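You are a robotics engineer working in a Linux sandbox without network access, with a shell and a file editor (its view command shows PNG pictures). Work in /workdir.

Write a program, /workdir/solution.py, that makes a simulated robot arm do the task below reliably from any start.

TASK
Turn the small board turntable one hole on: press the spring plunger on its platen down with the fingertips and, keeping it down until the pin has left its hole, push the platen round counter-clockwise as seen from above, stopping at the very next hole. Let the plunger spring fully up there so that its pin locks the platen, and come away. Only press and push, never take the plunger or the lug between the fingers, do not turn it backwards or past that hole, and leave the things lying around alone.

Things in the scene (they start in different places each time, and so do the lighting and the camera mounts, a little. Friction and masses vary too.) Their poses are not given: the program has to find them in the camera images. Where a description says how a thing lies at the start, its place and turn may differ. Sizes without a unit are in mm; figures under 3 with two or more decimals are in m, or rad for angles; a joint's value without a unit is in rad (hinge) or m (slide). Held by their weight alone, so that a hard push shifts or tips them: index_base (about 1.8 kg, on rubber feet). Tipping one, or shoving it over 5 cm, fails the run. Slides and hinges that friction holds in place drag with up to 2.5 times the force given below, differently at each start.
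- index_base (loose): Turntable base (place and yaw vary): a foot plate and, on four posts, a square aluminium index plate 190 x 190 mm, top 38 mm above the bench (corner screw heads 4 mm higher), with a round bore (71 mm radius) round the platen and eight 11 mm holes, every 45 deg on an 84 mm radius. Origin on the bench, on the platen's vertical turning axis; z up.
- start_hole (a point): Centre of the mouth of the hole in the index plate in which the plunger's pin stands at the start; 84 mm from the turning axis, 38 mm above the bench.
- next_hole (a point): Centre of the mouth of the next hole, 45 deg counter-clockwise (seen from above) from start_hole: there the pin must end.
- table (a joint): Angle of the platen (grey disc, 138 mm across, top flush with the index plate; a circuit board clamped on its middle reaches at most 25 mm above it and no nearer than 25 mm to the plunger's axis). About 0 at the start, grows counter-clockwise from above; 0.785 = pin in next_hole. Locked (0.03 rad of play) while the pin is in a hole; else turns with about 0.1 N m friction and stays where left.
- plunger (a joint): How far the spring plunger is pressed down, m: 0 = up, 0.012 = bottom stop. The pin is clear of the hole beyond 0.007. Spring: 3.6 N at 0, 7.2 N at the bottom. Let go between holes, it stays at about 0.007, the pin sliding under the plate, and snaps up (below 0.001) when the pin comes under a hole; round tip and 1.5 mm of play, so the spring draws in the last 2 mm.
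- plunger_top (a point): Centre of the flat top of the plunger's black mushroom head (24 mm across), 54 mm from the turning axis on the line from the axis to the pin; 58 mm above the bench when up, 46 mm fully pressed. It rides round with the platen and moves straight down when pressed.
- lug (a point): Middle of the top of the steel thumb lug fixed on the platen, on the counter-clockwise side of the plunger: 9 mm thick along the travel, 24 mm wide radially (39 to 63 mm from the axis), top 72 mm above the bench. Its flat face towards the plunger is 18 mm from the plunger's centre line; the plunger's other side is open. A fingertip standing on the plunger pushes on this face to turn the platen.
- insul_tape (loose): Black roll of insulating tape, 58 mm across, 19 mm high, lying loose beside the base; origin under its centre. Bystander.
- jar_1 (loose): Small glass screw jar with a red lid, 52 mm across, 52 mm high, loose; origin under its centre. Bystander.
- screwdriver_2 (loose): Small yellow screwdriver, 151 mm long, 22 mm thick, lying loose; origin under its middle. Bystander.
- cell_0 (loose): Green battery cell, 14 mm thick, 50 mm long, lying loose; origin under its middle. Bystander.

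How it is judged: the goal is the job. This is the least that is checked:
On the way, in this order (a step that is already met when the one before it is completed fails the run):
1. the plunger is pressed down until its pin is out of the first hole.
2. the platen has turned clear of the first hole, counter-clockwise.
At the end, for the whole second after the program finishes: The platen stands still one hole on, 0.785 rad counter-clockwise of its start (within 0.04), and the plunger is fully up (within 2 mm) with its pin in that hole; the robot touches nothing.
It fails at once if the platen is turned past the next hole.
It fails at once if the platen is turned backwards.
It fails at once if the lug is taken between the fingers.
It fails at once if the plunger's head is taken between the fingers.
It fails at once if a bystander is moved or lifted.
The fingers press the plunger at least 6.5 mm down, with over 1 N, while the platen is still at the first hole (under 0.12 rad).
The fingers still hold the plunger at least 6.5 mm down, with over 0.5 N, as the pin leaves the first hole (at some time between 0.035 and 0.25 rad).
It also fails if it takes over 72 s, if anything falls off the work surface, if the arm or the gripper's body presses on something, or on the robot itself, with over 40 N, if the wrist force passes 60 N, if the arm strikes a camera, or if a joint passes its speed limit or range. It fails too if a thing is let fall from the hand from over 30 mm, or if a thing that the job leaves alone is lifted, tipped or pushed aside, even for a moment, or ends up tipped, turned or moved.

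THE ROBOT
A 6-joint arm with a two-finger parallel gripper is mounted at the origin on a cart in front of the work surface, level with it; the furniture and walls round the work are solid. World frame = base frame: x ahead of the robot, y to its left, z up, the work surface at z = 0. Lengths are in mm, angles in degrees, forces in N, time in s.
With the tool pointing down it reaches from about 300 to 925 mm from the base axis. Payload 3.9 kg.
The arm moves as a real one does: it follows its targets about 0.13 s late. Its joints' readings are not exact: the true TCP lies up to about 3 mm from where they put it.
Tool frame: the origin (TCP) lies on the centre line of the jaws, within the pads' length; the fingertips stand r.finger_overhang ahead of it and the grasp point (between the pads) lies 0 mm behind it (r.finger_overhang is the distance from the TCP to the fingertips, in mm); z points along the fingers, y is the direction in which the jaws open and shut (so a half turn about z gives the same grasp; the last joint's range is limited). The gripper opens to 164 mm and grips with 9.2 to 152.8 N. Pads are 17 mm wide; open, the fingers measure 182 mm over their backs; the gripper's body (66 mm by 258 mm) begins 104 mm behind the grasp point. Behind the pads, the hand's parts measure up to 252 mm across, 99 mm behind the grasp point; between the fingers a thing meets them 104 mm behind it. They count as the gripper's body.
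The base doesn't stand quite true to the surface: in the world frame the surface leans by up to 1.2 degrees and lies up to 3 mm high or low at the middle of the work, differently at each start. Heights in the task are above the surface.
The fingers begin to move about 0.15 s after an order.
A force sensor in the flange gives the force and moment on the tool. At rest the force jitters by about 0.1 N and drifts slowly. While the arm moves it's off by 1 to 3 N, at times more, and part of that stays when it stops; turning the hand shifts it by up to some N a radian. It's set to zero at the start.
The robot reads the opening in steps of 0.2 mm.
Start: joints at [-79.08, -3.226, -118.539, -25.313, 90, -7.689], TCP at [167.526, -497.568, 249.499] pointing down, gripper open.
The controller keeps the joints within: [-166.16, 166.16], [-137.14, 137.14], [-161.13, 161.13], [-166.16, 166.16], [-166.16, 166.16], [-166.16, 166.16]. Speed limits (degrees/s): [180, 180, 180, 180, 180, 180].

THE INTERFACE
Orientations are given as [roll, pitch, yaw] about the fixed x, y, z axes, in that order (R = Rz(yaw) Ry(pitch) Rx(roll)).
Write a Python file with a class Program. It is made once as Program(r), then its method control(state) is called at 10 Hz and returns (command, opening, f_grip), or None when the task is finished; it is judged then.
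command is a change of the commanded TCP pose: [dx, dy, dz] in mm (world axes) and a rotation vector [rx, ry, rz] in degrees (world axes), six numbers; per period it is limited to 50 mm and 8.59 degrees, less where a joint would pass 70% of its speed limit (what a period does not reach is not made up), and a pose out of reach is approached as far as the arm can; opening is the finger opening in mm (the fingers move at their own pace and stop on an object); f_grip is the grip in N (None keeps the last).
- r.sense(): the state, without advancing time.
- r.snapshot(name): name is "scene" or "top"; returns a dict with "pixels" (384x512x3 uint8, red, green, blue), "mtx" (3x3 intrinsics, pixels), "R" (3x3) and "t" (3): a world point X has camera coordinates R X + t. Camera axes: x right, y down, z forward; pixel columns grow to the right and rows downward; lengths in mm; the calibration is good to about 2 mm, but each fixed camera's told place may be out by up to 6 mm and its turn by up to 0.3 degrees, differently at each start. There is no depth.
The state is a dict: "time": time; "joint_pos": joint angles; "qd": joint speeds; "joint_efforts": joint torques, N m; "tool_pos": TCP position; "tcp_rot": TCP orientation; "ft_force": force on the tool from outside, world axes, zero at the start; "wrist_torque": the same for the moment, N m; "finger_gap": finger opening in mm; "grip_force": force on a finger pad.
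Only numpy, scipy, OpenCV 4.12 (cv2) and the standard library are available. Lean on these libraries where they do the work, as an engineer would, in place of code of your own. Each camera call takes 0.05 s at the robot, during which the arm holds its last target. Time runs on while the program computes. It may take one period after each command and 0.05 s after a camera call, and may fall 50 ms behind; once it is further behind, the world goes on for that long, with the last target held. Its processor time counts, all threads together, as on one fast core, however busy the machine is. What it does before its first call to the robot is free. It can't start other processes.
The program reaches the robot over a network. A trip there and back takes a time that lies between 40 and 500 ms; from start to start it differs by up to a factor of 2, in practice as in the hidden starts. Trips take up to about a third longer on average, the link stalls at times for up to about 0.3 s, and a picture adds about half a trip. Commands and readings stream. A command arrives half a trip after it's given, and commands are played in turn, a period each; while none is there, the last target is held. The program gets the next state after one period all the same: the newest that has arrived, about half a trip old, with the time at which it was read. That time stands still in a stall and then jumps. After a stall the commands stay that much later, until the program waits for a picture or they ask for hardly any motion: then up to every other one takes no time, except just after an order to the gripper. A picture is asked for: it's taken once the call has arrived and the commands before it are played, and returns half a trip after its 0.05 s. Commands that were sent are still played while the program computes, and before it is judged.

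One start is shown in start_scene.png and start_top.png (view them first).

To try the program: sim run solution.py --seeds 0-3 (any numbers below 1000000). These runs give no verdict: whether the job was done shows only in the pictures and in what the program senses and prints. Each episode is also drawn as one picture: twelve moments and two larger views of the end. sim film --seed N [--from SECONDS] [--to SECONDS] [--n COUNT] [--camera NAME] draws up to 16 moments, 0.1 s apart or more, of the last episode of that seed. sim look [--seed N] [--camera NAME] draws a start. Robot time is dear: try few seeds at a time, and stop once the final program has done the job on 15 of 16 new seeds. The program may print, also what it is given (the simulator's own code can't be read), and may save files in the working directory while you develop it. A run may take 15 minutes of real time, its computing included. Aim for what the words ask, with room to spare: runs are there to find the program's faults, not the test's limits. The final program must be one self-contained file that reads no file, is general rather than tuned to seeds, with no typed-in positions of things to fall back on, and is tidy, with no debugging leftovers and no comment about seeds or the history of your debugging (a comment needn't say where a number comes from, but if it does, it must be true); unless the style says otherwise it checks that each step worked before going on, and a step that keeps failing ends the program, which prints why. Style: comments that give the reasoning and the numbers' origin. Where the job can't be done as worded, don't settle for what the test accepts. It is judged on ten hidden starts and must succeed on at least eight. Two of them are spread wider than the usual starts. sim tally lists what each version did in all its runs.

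View /workdir/start_scene.png

View /workdir/start_top.png

```bash
cd /workdir; ls -la; sim --help; sim run --help; sim look --help; sim film --help; python -V; nproc
```

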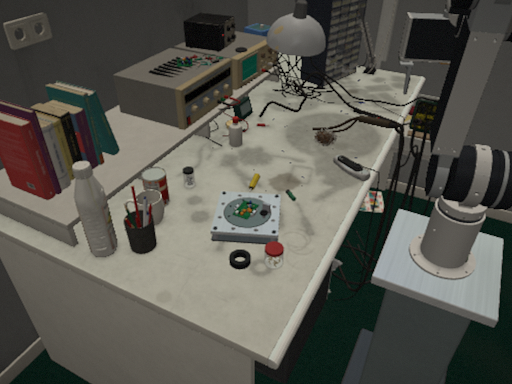

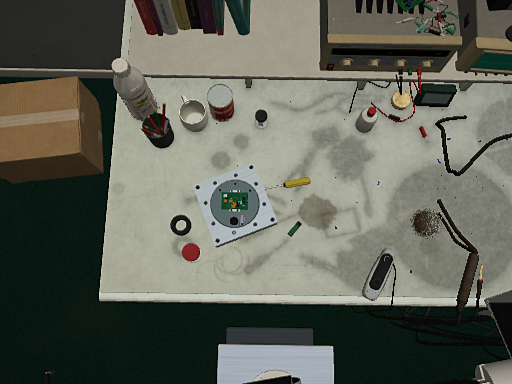

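```text
total 584
drwxr-xr-x  3 agent agent   4096 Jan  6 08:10 .
drwxr-xr-x 23 root  root    4096 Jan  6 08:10 ..
drwxr-xr-x  2 agent agent   4096 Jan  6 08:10 pics
-rw-r--r--  1 agent agent 299428 Jan  1  1970 start_scene.png
-rw-r--r--  1 agent agent 279925 Jan  1  1970 start_top.png
usage: sim [-h] {run,look,film,tally} ...

positional arguments:
  {run,look,film,tally}

options:
  -h, --help            show this help message and exit
usage: sim run [-h] [--seeds SEEDS] [--film] program

positional arguments:
  program

options:
  -h, --help     show this help message and exit
  --seeds SEEDS
  --film
usage: sim look [-h] [--seed SEED] [--camera CAMERA]

options:
  -h, --help       show this help message and exit
  --seed SEED
  --camera CAMERA
usage: sim film [-h] [--seed SEED] [--from START] [--to STOP] [--n N]
                [--camera CAMERA]

options:
  -h, --help       show this help message and exit
  --seed SEED
  --from START
  --to STOP
  --n N
  --camera CAMERA
Python 3.13.15
4
```

```bash
cd /workdir; for s in 1 2 3; do sim look --seed $s; done; ls pics; python -c "
import cv2,numpy as np
a=cv2.imread('start_top.png')[150:260,180:295];b=cv2.imread('start_scene.png')[160:270,190:305]
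cv2.imwrite('z.png',cv2.resize(np.hstack([a,b]),None,fx=7,fy=7,interpolation=cv2.INTER_CUBIC))"; sim tally
```

View /workdir/z.png

```text
picture: /workdir/pics/look_1.png
picture: /workdir/pics/look_2.png
picture: /workdir/pics/look_3.png
look_1.png
look_2.png
look_3.png
no runs yet
```

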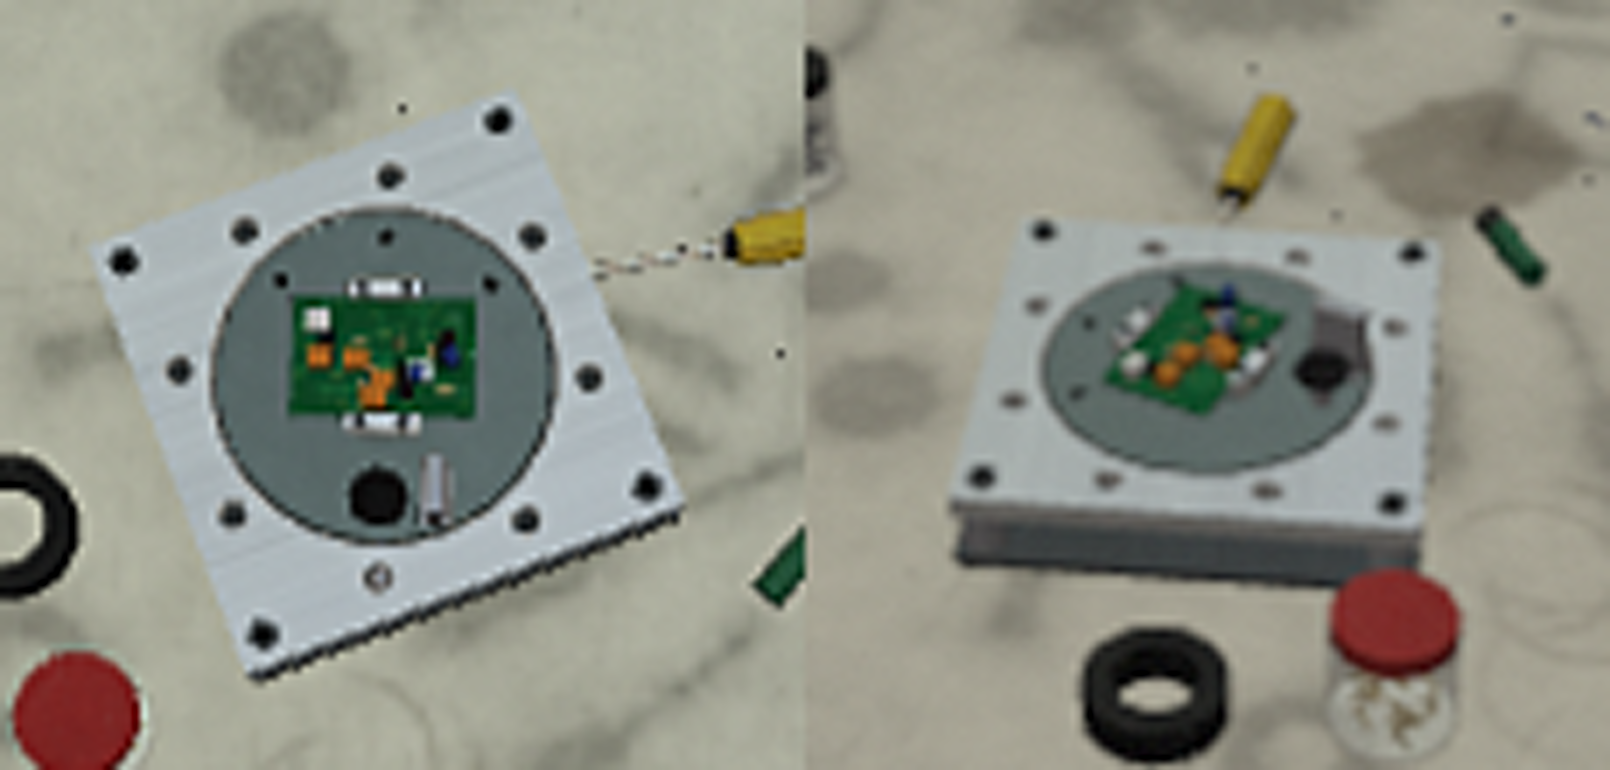

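View /workdir/pics/look_1.png

View /workdir/pics/look_2.png

View /workdir/pics/look_3.png

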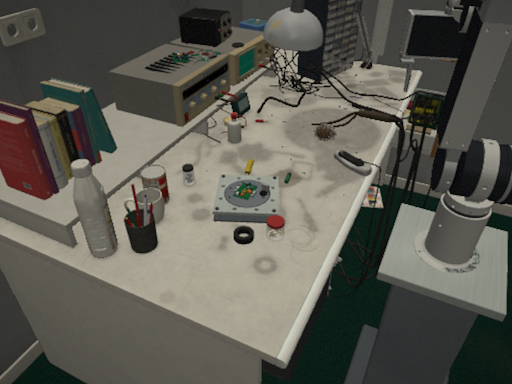

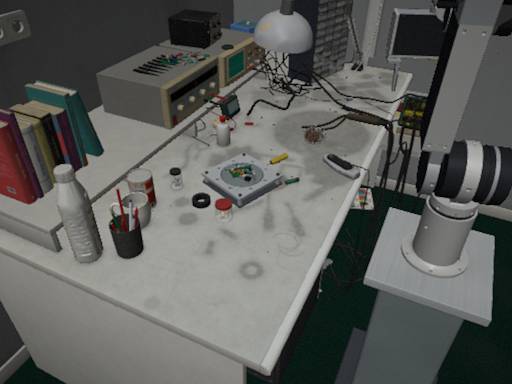

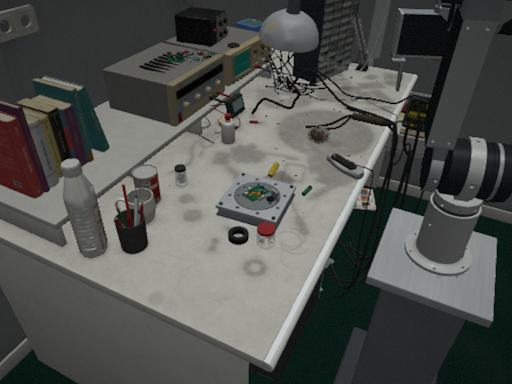

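```bash
cd /workdir; mkdir -p data; cat > cap.py <<'E'
import numpy as np, pickle, os, time
class Program:
    def __init__(s,r):
        s.r=r
        st=r.sense()
        d={n:r.snapshot(n) for n in("top","scene")}
        d['state']=st
        k=len(os.listdir('/workdir/data'))
        pickle.dump(d,open('/workdir/data/c_%d.pkl'%time.time_ns(),'wb'))
        print(r.finger_overhang,[a for a in dir(r) if a[0]!='_'],st,r.sense()['time'])
        for n in("top","scene"): print(n,d[n]['mtx'].round(1).tolist(),(-d[n]['R'].T@d[n]['t']).round(0),d[n]['R'][2].round(3))
    def control(s,st): return None
E
time sim run cap.py --seeds 0-7; ls data pics
```

```text
seed 0: ran (2.57 s)
  peaks (forces smoothed over 0.04 s; joint_speed as a share of its limit): {'wrist_N': 0.05, 'joint_speed': 0.0}
  printed:
    11.0 ['PlanningError', 'finger_overhang', 'sense', 'snapshot'] {'time': 0.0, 'joint_pos': array([ -79.0811663 ,   -3.22254108, -118.5730852 ,  -25.28839741,
             90.00031731,   -7.6933385 ]), 'qd': array([ 0.02775354, -0.06323602, -0.11506628, -0.10478555, -0.07860024,
           -0.01647801]), 'joint_efforts': array([-9.19016537e-02, -3.08594584e+01,  2.96590943e+01, -7.87399811e+00,
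           -2.51165827e-02,  2.09160342e-02]), 'tool_pos': array([ 167.43903639, -497.18648042,  249.05210215]), 'tcp_rot': array([-1.79991366e+02,  6.15448316e-02, -7.13878233e+01]), 'ft_force': array([0., 0., 0.]), 'wrist_torque': array([-5.33934054e-05, -7.51262272e-04,  4.54446361e-04]), 'grip_force': 0.0, 'finger_gap': 164.052} 1.0583
    top [[475.5, 0.0, 259.6], [0.0, 475.5, 194.7], [0.0, 0.0, 1.0]] [ 272.   66. 1361.] [ 0.209  0.009 -0.978]
    scene [[420.3, 0.0, 251.0], [0.0, 420.3, 190.9], [0.0, 0.0, 1.0]] [ 95. 940. 824.] [ 0.337 -0.719 -0.608]
seed 1: ran (2.29 s)
  peaks (forces smoothed over 0.04 s; joint_speed as a share of its limit): {'wrist_N': 0.03, 'joint_speed': 0.0}
  printed:
    11.0 ['PlanningError', 'finger_overhang', 'sense', 'snapshot'] {'time': 0.0, 'joint_pos': array([ -79.07958617,   -3.20642671, -118.57565647,  -25.29048694,
             90.00043757,   -7.68810622]), 'qd': array([-0.01675324,  0.01650895, -0.07937825, -0.01842691,  0.08683962,
            0.09908267]), 'joint_efforts': array([  0.48892368, -26.62806409,  29.55724533,  -7.83592974,
             0.08830778,   0.04898692]), 'tool_pos': array([ 167.4502825 , -497.16582322,  248.8895936 ]), 'tcp_rot': array([-1.79989032e+02,  7.79764618e-02, -7.13914728e+01]), 'ft_force': array([0., 0., 0.]), 'wrist_torque': array([0.00870756, 0.0058047 , 0.0032811 ]), 'grip_force': 0.0, 'finger_gap': 164.052} 0.8417
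    top [[475.5, 0.0, 259.6], [0.0, 475.5, 194.7], [0.0, 0.0, 1.0]] [ 294.   72. 1358.] [ 0.169 -0.008 -0.986]
    scene [[420.3, 0.0, 251.0], [0.0, 420.3, 190.9], [0.0, 0.0, 1.0]] [124. 969. 820.] [ 0.35  -0.713 -0.608]
seed 2: ran (2.24 s)
  peaks (forces smoothed over 0.04 s; joint_speed as a share of its limit): {'wrist_N': 0.05, 'joint_speed': 0.0}
  printed:
    11.0 ['PlanningError', 'finger_overhang', 'sense', 'snapshot'] {'time': 0.0, 'joint_pos': array([ -79.07642697,   -3.2206325 , -118.54108057,  -25.28833397,
             89.99882927,   -7.6864943 ]), 'qd': array([-0.0390849 , -0.0648825 ,  0.10060052,  0.01764186,  0.04392328,
           -0.07386478]), 'joint_efforts': array([-2.24637015e-01, -3.09005244e+01,  3.33825619e+01, -7.88623369e+00,
           -3.33639515e-02, -3.79760951e-02]), 'tool_pos': array([ 167.51971893, -497.41792566,  249.33829049]), 'tcp_rot': array([-1.79996865e+02,  3.19821341e-02, -7.13899315e+01]), 'ft_force': array([0., 0., 0.]), 'wrist_torque': array([-0.00013367,  0.00126502,  0.00095394]), 'grip_force': 0.0, 'finger_gap': 164.052} 0.7917
    top [[475.5, 0.0, 259.6], [0.0, 475.5, 194.7], [0.0, 0.0, 1.0]] [ 253.   44. 1381.] [ 0.208  0.016 -0.978]
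    scene [[420.3, 0.0, 251.0], [0.0, 420.3, 190.9], [0.0, 0.0, 1.0]] [ 87. 938. 830.] [ 0.352 -0.707 -0.613]
seed 3: ran (2.46 s)
  peaks (forces smoothed over 0.04 s; joint_speed as a share of its limit): {'wrist_N': 0.04, 'joint_speed': 0.0}
  printed:
    11.0 ['PlanningError', 'finger_overhang', 'sense', 'snapshot'] {'time': 0.0, 'joint_pos': array([ -79.07810751,   -3.22118336, -118.54307503,  -25.2886835 ,
             90.00404156,   -7.68914446]), 'qd': array([-0.05024752,  0.01918828,  0.01249998,  0.07568034, -0.00957815,
           -0.06631584]), 'joint_efforts': array([-5.64962975e-01, -3.14313390e+01,  3.32144092e+01, -7.79211267e+00,
           -5.25907214e-02, -7.79278366e-03]), 'tool_pos': array([ 167.52885567, -497.4044973 ,  249.32571586]), 'tcp_rot': array([-1.79991552e+02,  3.23688216e-02, -7.13889618e+01]), 'ft_force': array([0., 0., 0.]), 'wrist_torque': array([-0.00685498,  0.00107368,  0.00522572]), 'grip_force': 0.0, 'finger_gap': 164.052} 0.9917
    top [[475.5, 0.0, 259.6], [0.0, 475.5, 194.7], [0.0, 0.0, 1.0]] [ 246.   55. 1370.] [ 0.212  0.008 -0.977]
    scene [[420.3, 0.0, 251.0], [0.0, 420.3, 190.9], [0.0, 0.0, 1.0]] [ 83. 956. 818.] [ 0.364 -0.714 -0.598]
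seed 4: ran (2.37 s)
  peaks (forces smoothed over 0.04 s; joint_speed as a share of its limit): {'wrist_N': 0.04, 'joint_speed': 0.0}
  printed:
    11.0 ['PlanningError', 'finger_overhang', 'sense', 'snapshot'] {'time': 0.0, 'joint_pos': array([ -79.07906745,   -3.22093418, -118.54169832,  -25.28710451,
             90.00096445,   -7.68929109]), 'qd': array([ 0.00126575, -0.00541205, -0.07435838, -0.10765755, -0.04274094,
            0.03150555]), 'joint_efforts': array([ 3.83722664e-01, -3.15265422e+01,  3.31750993e+01, -7.82181402e+00,
           -2.50064871e-02, -2.87544845e-02]), 'tool_pos': array([ 167.50547871, -497.41276254,  249.33039086]), 'tcp_rot': array([-1.79994541e+02,  3.32279233e-02, -7.13897751e+01]), 'ft_force': array([0., 0., 0.]), 'wrist_torque': array([ 0.00121602, -0.00227436,  0.01064289]), 'grip_force': 0.0, 'finger_gap': 164.052} 0.9167
    top [[475.5, 0.0, 259.6], [0.0, 475.5, 194.7], [0.0, 0.0, 1.0]] [ 289.   75. 1356.] [ 0.201 -0.012 -0.98 ]
    scene [[420.3, 0.0, 251.0], [0.0, 420.3, 190.9], [0.0, 0.0, 1.0]] [115. 975. 840.] [ 0.338 -0.719 -0.608]
seed 5: ran (2.23 s)
  peaks (forces smoothed over 0.04 s; joint_speed as a share of its limit): {'wrist_N': 0.04, 'joint_speed': 0.0}
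  printed:
    11.0 ['PlanningError', 'finger_overhang', 'sense', 'snapshot'] {'time': 0.0, 'joint_pos': array([ -79.07824415,   -3.22266317, -118.54212967,  -25.29158301,
             90.00169298,   -7.69175939]), 'qd': array([ 0.03245738,  0.07362934, -0.00695906, -0.08118143,  0.03062264,
           -0.00102627]), 'joint_efforts': array([-1.78011825e-01, -3.08711303e+01,  3.33720143e+01, -7.85312347e+00,
           -8.47944071e-02,  2.43367624e-02]), 'tool_pos': array([ 167.52016189, -497.42965795,  249.35938333]), 'tcp_rot': array([-1.79994590e+02,  2.74060121e-02, -7.13864839e+01]), 'ft_force': array([0., 0., 0.]), 'wrist_torque': array([-0.01024262, -0.00360244, -0.00087384]), 'grip_force': 0.0, 'finger_gap': 164.052} 0.8333
    top [[475.5, 0.0, 259.6], [0.0, 475.5, 194.7], [0.0, 0.0, 1.0]] [ 247.   46. 1381.] [ 0.218  0.012 -0.976]
    scene [[420.3, 0.0, 251.0], [0.0, 420.3, 190.9], [0.0, 0.0, 1.0]] [100. 963. 829.] [ 0.37  -0.716 -0.592]
seed 6: ran (2.14 s)
  peaks (forces smoothed over 0.04 s; joint_speed as a share of its limit): {'wrist_N': 0.04, 'joint_speed': 0.0}
  printed:
    11.0 ['PlanningError', 'finger_overhang', 'sense', 'snapshot'] {'time': 0.0, 'joint_pos': array([ -79.08168408,   -3.22327592, -118.57561824,  -25.28971347,
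             89.99770325,   -7.68683359]), 'qd': array([-0.0564585 ,  0.04904365, -0.02487459, -0.00334305, -0.03147188,
            0.01378203]), 'joint_efforts': array([ 3.32715369e-01, -3.12195638e+01,  2.95854617e+01, -7.78955228e+00,
            7.57399498e-02,  2.35056721e-02]), 'tool_pos': array([ 167.4189594 , -497.1780929 ,  249.03984121]), 'tcp_rot': array([-1.79993899e+02,  6.23732737e-02, -7.13948459e+01]), 'ft_force': array([0., 0., 0.]), 'wrist_torque': array([ 0.00126688, -0.00685453,  0.00472645]), 'grip_force': 0.0, 'finger_gap': 164.052} 0.725
    top [[475.5, 0.0, 259.6], [0.0, 475.5, 194.7], [0.0, 0.0, 1.0]] [ 274.   47. 1385.] [ 0.187  0.008 -0.982]
    scene [[420.3, 0.0, 251.0], [0.0, 420.3, 190.9], [0.0, 0.0, 1.0]] [124. 975. 849.] [ 0.342 -0.719 -0.605]
seed 7: ran (2.19 s)
  peaks (forces smoothed over 0.04 s; joint_speed as a share of its limit): {'wrist_N': 0.04, 'joint_speed': 0.0}
  printed:
    11.0 ['PlanningError', 'finger_overhang', 'sense', 'snapshot'] {'time': 0.0, 'joint_pos': array([ -79.08039537,   -3.22053256, -118.54262839,  -25.29235557,
             90.00157348,   -7.69111923]), 'qd': array([-0.02832558, -0.02273407, -0.00955445,  0.00641496,  0.06865635,
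           -0.04761569]), 'joint_efforts': array([ -0.41262524, -30.83491496,  33.3512045 ,  -7.76972419,
            -0.09250278,  -0.07330735]), 'tool_pos': array([ 167.5007282 , -497.43526277,  249.33830616]), 'tcp_rot': array([-1.79994460e+02,  2.92621399e-02, -7.13892751e+01]), 'ft_force': array([0., 0., 0.]), 'wrist_torque': array([ 0.00807754, -0.00281549, -0.00745803]), 'grip_force': 0.0, 'finger_gap': 164.052} 0.7667
    top [[475.5, 0.0, 259.6], [0.0, 475.5, 194.7], [0.0, 0.0, 1.0]] [ 259.   59. 1348.] [ 0.201 -0.013 -0.979]
    scene [[420.3, 0.0, 251.0], [0.0, 420.3, 190.9], [0.0, 0.0, 1.0]] [ 73. 943. 821.] [ 0.375 -0.719 -0.585]
8 run
data:
c_1799223122252408935.pkl
c_1799223123567388959.pkl
c_1799223124544070768.pkl
c_1799223127082511065.pkl
c_1799223131940356180.pkl
c_1799223133433590677.pkl
c_1799223134906108099.pkl
c_1799223137006486677.pkl

pics:
look_1.png
look_2.png
look_3.png

real	0m26.990s
user	0m0.063s
sys	0m0.032s
```

```bash
cd /workdir; cat > mont.py <<'E'
import pickle,glob,cv2,numpy as np
ims=[];o=[]
for f in sorted(glob.glob('data/c_*'))[:8]:
    d=pickle.load(open(f,'rb'))
    ims.append(d['top']['pixels'][60:310,90:400,::-1])
cv2.imwrite('z.png',cv2.resize(np.vstack([np.hstack(ims[:4]),np.hstack(ims[4:])]),None,fx=1.6,fy=1.6,interpolation=cv2.INTER_CUBIC))
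E
python mont.py
```

View /workdir/z.png

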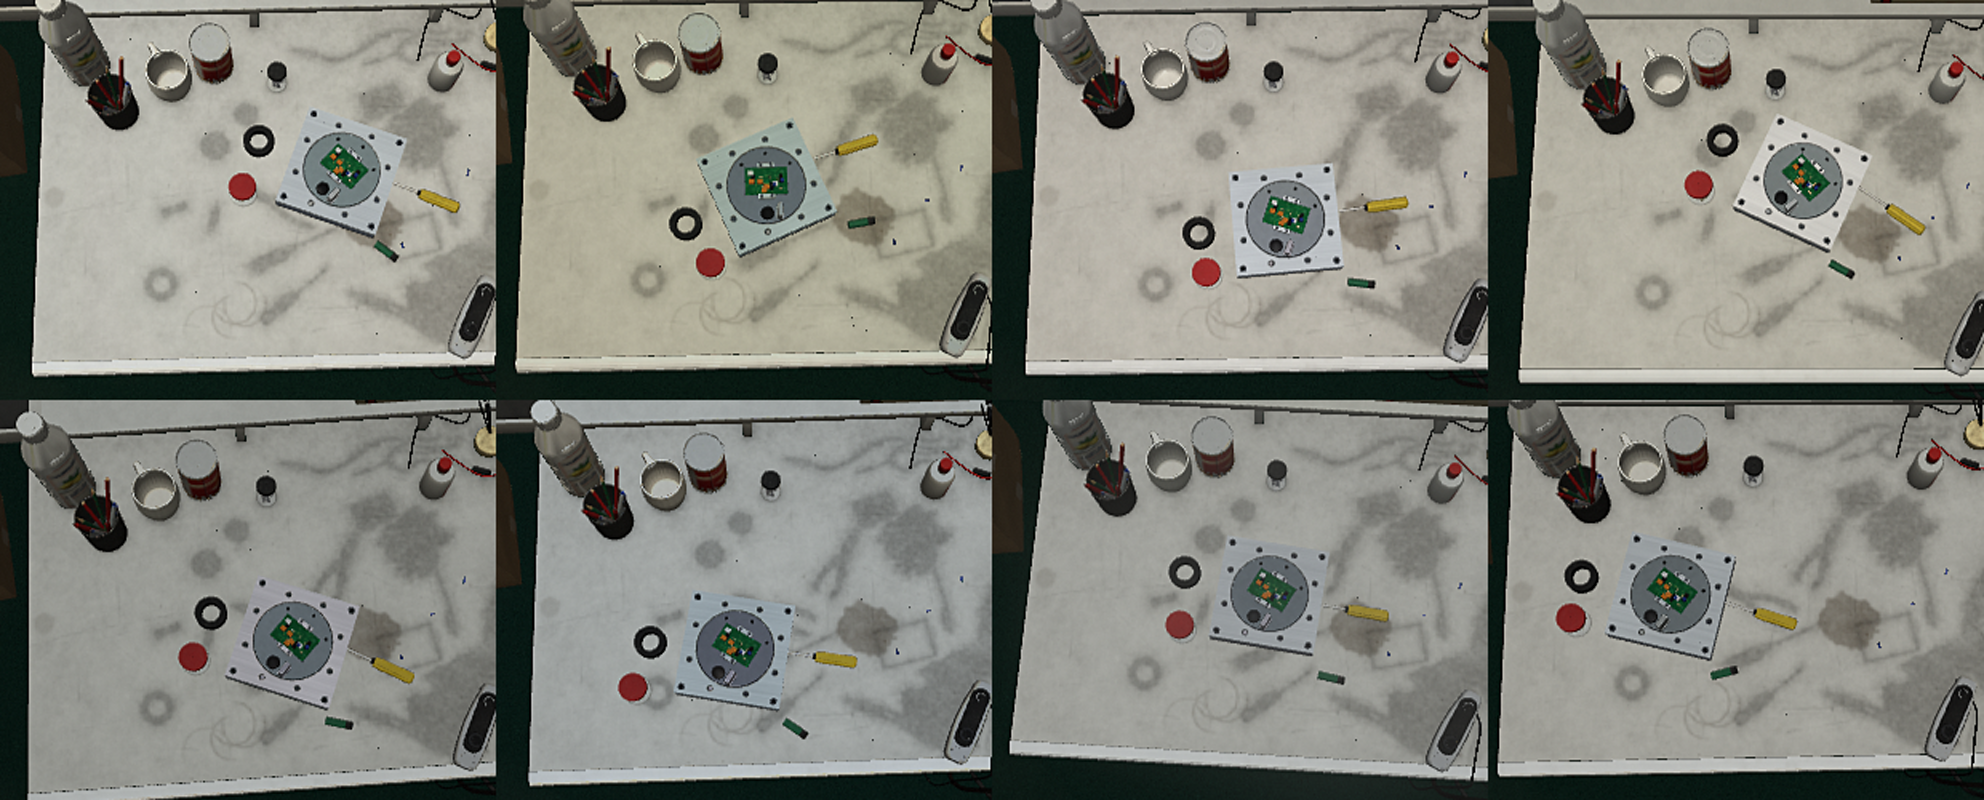

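```bash
cd /workdir; cat > vis.py <<'E'
import pickle,glob,cv2,numpy as np,time
from scipy.optimize import least_squares
from scipy.ndimage import map_coordinates
def project(cam,P):
    q=(np.asarray(P,float)@cam['R'].T+cam['t'])@cam['mtx'].T
    return q[...,:2]/q[...,2:]
def rect(cam,img,x0,y0,nx,ny,s,z):
    R,t=cam['R'],cam['t']
    H=cam['mtx']@np.column_stack([R[:,0]*s,R[:,1]*s,R@[x0,y0,z]+t])
    return cv2.warpPerspective(img,H,(nx,ny),flags=cv2.INTER_LINEAR|cv2.WARP_INVERSE_MAP,borderMode=cv2.BORDER_REPLICATE)
def marks(yaw,sr=116):
    a=yaw+np.radians(22.5+45*np.arange(8));b=yaw+np.radians(45+90*np.arange(4))
    return np.vstack([np.c_[84*np.cos(a),84*np.sin(a),np.full(8,38)],np.c_[sr*np.cos(b),sr*np.sin(b),np.full(4,42)]])
def spots(cam):
    g=cv2.cvtColor(cam['pixels'],cv2.COLOR_RGB2GRAY).astype(np.float32)
    c=cv2.morphologyEx(g,cv2.MORPH_CLOSE,cv2.getStructuringElement(cv2.MORPH_ELLIPSE,(7,7)))
    return (c-g)/(c+20)
def coarse(cam,lo,hi,yaws,s=2.):
    m=130;n=((np.array(hi)-lo)/s).astype(int);k=int(m/s)
    D=rect(cam,spots(cam),lo[0]-m,lo[1]-m,n[0]+2*k,n[1]+2*k,s,39)
    D=np.minimum(cv2.GaussianBlur(D,(0,0),2/s),.3)
    D=D-cv2.GaussianBlur(D,(0,0),8/s)
    best=(-1,)
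    for y in yaws:
        S=sum(D[k+j:k+j+n[1],k+i:k+i+n[0]] for i,j in np.rint(marks(y)[:,:2]/s).astype(int))/12
        _,v,_,l=cv2.minMaxLoc(S)
        if v>best[0]: best=(v,np.array(lo)+s*np.array(l),y,S)
    S=best[3].copy();l=((best[1]-lo)/s).astype(int);cv2.circle(S,tuple(map(int,l)),8,0,-1)
    return best[:3]+(S.max(),)
def fine(cam,c,yaw):
    D=spots(cam);uv=project(cam,marks(yaw)+[*c,0])
    g=np.stack(np.meshgrid(np.arange(-4,5),np.arange(-4,5)),-1).reshape(-1,2)
    for _ in range(5):
        px=np.rint(uv).astype(int)[:,None]+g
        w=D[px[...,1],px[...,0]]**2*np.exp(-((px-uv[:,None])**2).sum(-1)/(2*2.**2))+1e-9
        uv=(px*w[...,None]).sum(1)/w.sum(1)[:,None]
    f=least_squares(lambda p:(project(cam,marks(p[2],p[3])+[p[0],p[1],0])-uv).ravel(),[*c,yaw,116],loss='soft_l1',f_scale=.3)
    return f.x,np.linalg.norm(f.fun.reshape(-1,2),axis=1)
if __name__=='__main__':
  out=[]
  for f in sorted(glob.glob('data/c_*')):
    d=pickle.load(open(f,'rb'));t=time.time()
    v,c,y,v2=coarse(d['top'],[350,-350],[850,450],np.radians(np.arange(0,90,2.5)))
    p,r=fine(d['top'],c,y)
    w,c2,y2,w2=coarse(d['scene'],p[:2]-30,p[:2]+30,[p[2]])
    p2,r2=fine(d['scene'],c2,y2)
    print(np.round([v,v2,w,w2],3),p.round(2),(p2-p).round(3),r.max().round(2),np.sort(r2)[[6,-2,-1]].round(2),round(time.time()-t,2))
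    out.append(np.vstack([rect(d[n],d[n]['pixels'][...,::-1].copy(),q[0]-130,q[1]-130,260,260,1,38) for n,q in(('top',p),('scene',p2))]))
  cv2.imwrite('z.png',np.hstack(out[:8]))
E
python vis.py
```

View /workdir/z.png

```text
[0.182 0.064 0.131 0.045] [621.59 -62.98   1.2  117.32] [-12.257  19.056  -0.     -2.277] 0.3 [0.59 5.16 5.98] 0.11
[0.182 0.066 0.183 0.023] [5.7683e+02 6.3730e+01 4.0000e-01 1.1687e+02] [ 4.53   2.128  0.008 -0.6  ] 0.34 [0.45 0.8  0.8 ] 0.12
[0.181 0.066 0.187 0.04 ] [5.2906e+02 2.7960e+01 8.0000e-02 1.1736e+02] [ 2.383e+00  7.649e+00 -3.000e-03  5.230e-01] 0.42 [0.41 0.54 0.88] 0.13
[0.186 0.085 0.169 0.022] [620.19   0.66   1.13 117.46] [-1.241e+01  1.642e+00  1.000e-03 -5.670e-01] 0.18 [0.42 0.8  4.37] 0.14
[0.185 0.071 0.183 0.019] [513.07  25.81   1.19 116.9 ] [ 4.650e+00 -9.901e+00  8.000e-03  1.730e+00] 0.51 [0.32 0.9  3.96] 0.16
[0.181 0.061 0.191 0.035] [489.59 123.89   1.37 117.11] [ 4.54  -2.296  0.007  0.311] 0.61 [0.28 0.58 0.72] 0.17
[0.184 0.064 0.187 0.032] [572.44  50.46   1.46 117.28] [9.766e+00 1.014e+00 1.000e-03 6.790e-01] 0.34 [0.27 0.63 0.67] 0.17
[0.177 0.067 0.196 0.026] [570.57 199.14   1.33 118.02] [-2.956 -0.44  -0.009 -0.658] 0.36 [0.37 0.6  0.72] 0.17
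```

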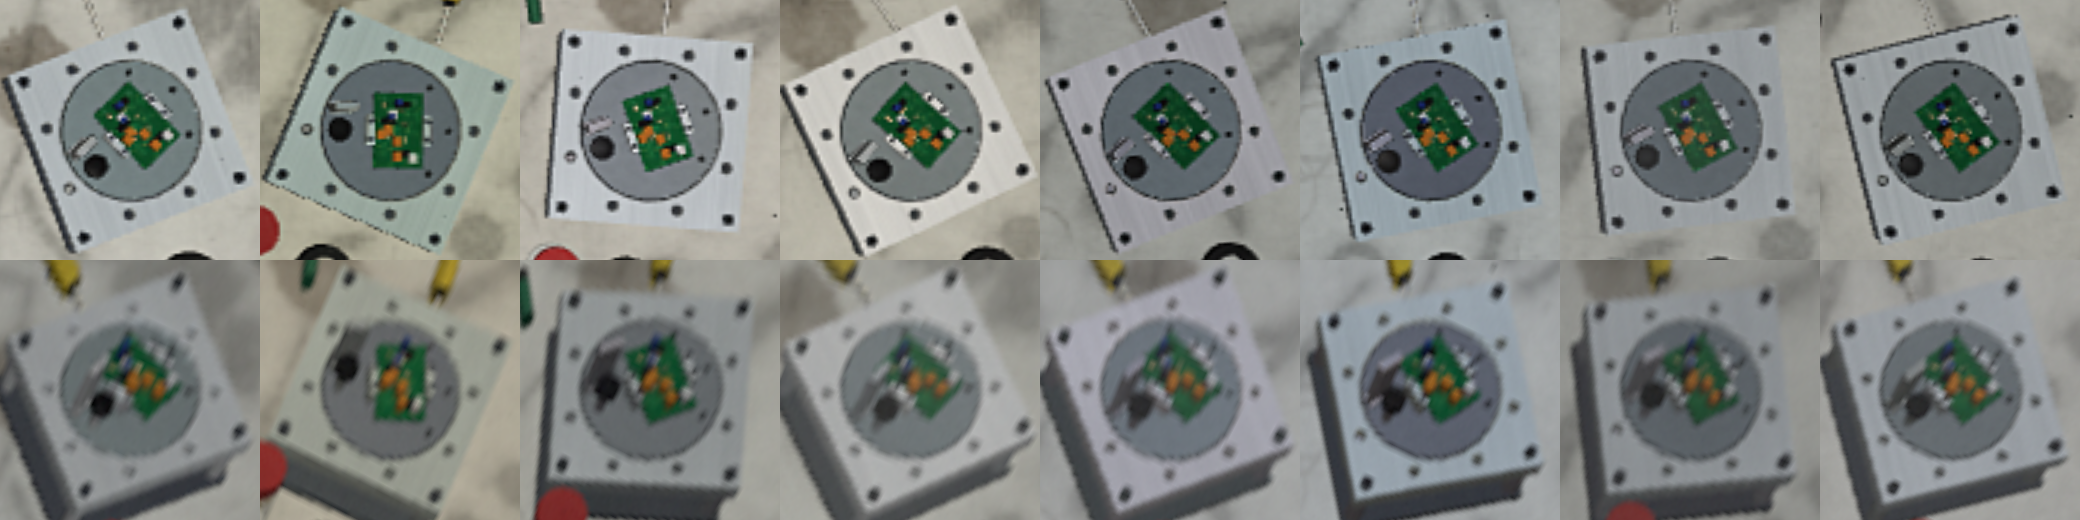

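```bash
cd /workdir; cat > mk1.py <<'E'
src=open('vis.py').read().split("if __name__")[0]
src+='''
from scipy.spatial.transform import Rotation as Rot
class Program:
    def __init__(s,r):
        s.r=r;s.log=[];s.d={n:r.snapshot(n) for n in("top","scene")}
        v,c,y,v2=coarse(s.d['top'],[350,-350],[850,450],np.radians(np.arange(0,90,2.5)))
        p,_=fine(s.d['top'],c,y);s.p=p
        a=p[2]+np.radians(22.5+45*np.arange(8))
        g=s.d['top']['pixels'].max(2).astype(float)
        uv=project(s.d['top'],np.c_[p[0]+54*np.cos(a),p[1]+54*np.sin(a),np.full(8,58)])
        s.a=a[np.argmin(map_coordinates(cv2.blur(g,(5,5)),uv.T[::-1],order=1))]
        st=r.sense();s.q=np.r_[st['tool_pos'],st['tcp_rot'][2]];s.g=s.run();s.d['p']=p;s.d['a']=s.a;s.d['pics']=[]
    def step(s,q):
        d=q-s.q;s.q=np.array(q);return [*d[:3],0,0,d[3]],0.,20.
    def move(s,q,T):
        q0=s.q.copy();n=int(T*10)
        for i in range(1,n+1):
            u=i/n;yield s.step(q0+(q-q0)*u*u*(3-2*u))
    def wait(s,n):
        for i in range(n): yield s.step(s.q)
    def pic(s):
        yield from s.wait(5)
        s.d['pics'].append({'scene':s.r.snapshot('scene'),'top':s.r.snapshot('top'),'st':s.r.sense()})
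    def run(s):
        P=s.p[:2]+54*np.array([np.cos(s.a),np.sin(s.a)]);yaw=np.degrees(s.a)%360-180
        yield from s.move(np.r_[P,250,yaw],3)
        yield from s.move(np.r_[P,160,yaw],1)
        yield from s.pic()
        yield from s.move(np.r_[P,110,yaw],1)
        yield from s.pic()
        yield from s.move(np.r_[P,160,yaw+90],2)
        yield from s.pic()
        for dv in ([0,0,-.4,0],[.3,0,0,0],[0,-.15,0,0]):
            for i in range(15): yield s.step(s.q+dv)
            yield from s.wait(5)
        yield from s.wait(5)
    def control(s,st):
        s.st=st;c=next(s.g,None);s.log.append((dict(st),s.q.copy()))
        if c is None:
            s.d['log']=s.log;pickle.dump(s.d,open('/workdir/data/h_%d.pkl'%time.time_ns(),'wb'))
        return c
'''
open('hov.py','w').write(src)
E
python mk1.py; sim run hov.py --seeds 0-1; python - <<'E'
from vis import *
rows=[]
for f in sorted(glob.glob('data/h_*')):
    d=pickle.load(open(f,'rb'));r=[]
    for p in d['pics']:
        u,v=project(p['scene'],p['st']['tool_pos']).astype(int)
        r.append(cv2.resize(p['scene']['pixels'][v-60:v+30,u-50:u+50,::-1],None,fx=6,fy=6,interpolation=cv2.INTER_CUBIC))
    rows.append(np.hstack(r))
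cv2.imwrite('z.png',np.vstack(rows))
cv2.imwrite('z2.png',np.vstack([np.hstack([p[n]['pixels'][...,::-1] for p in d['pics']]) for n in('top','scene')]))
E
ls pics
```

View /workdir/z.png

View /workdir/z2.png

```text
seed 0: ran (21.72 s)
  peaks (forces smoothed over 0.04 s; joint_speed as a share of its limit): {'wrist_N': 3.59, 'joint_speed': 0.37}
seed 1: ran (20.62 s)
  peaks (forces smoothed over 0.04 s; joint_speed as a share of its limit): {'wrist_N': 1.3, 'joint_speed': 0.37}
seed 0 drawn, picture: /workdir/pics/film_10_0.png
seed 1 drawn, picture: /workdir/pics/film_10_1.png
2 run
film_10_0.png
film_10_1.png
look_1.png
look_2.png
look_3.png
```

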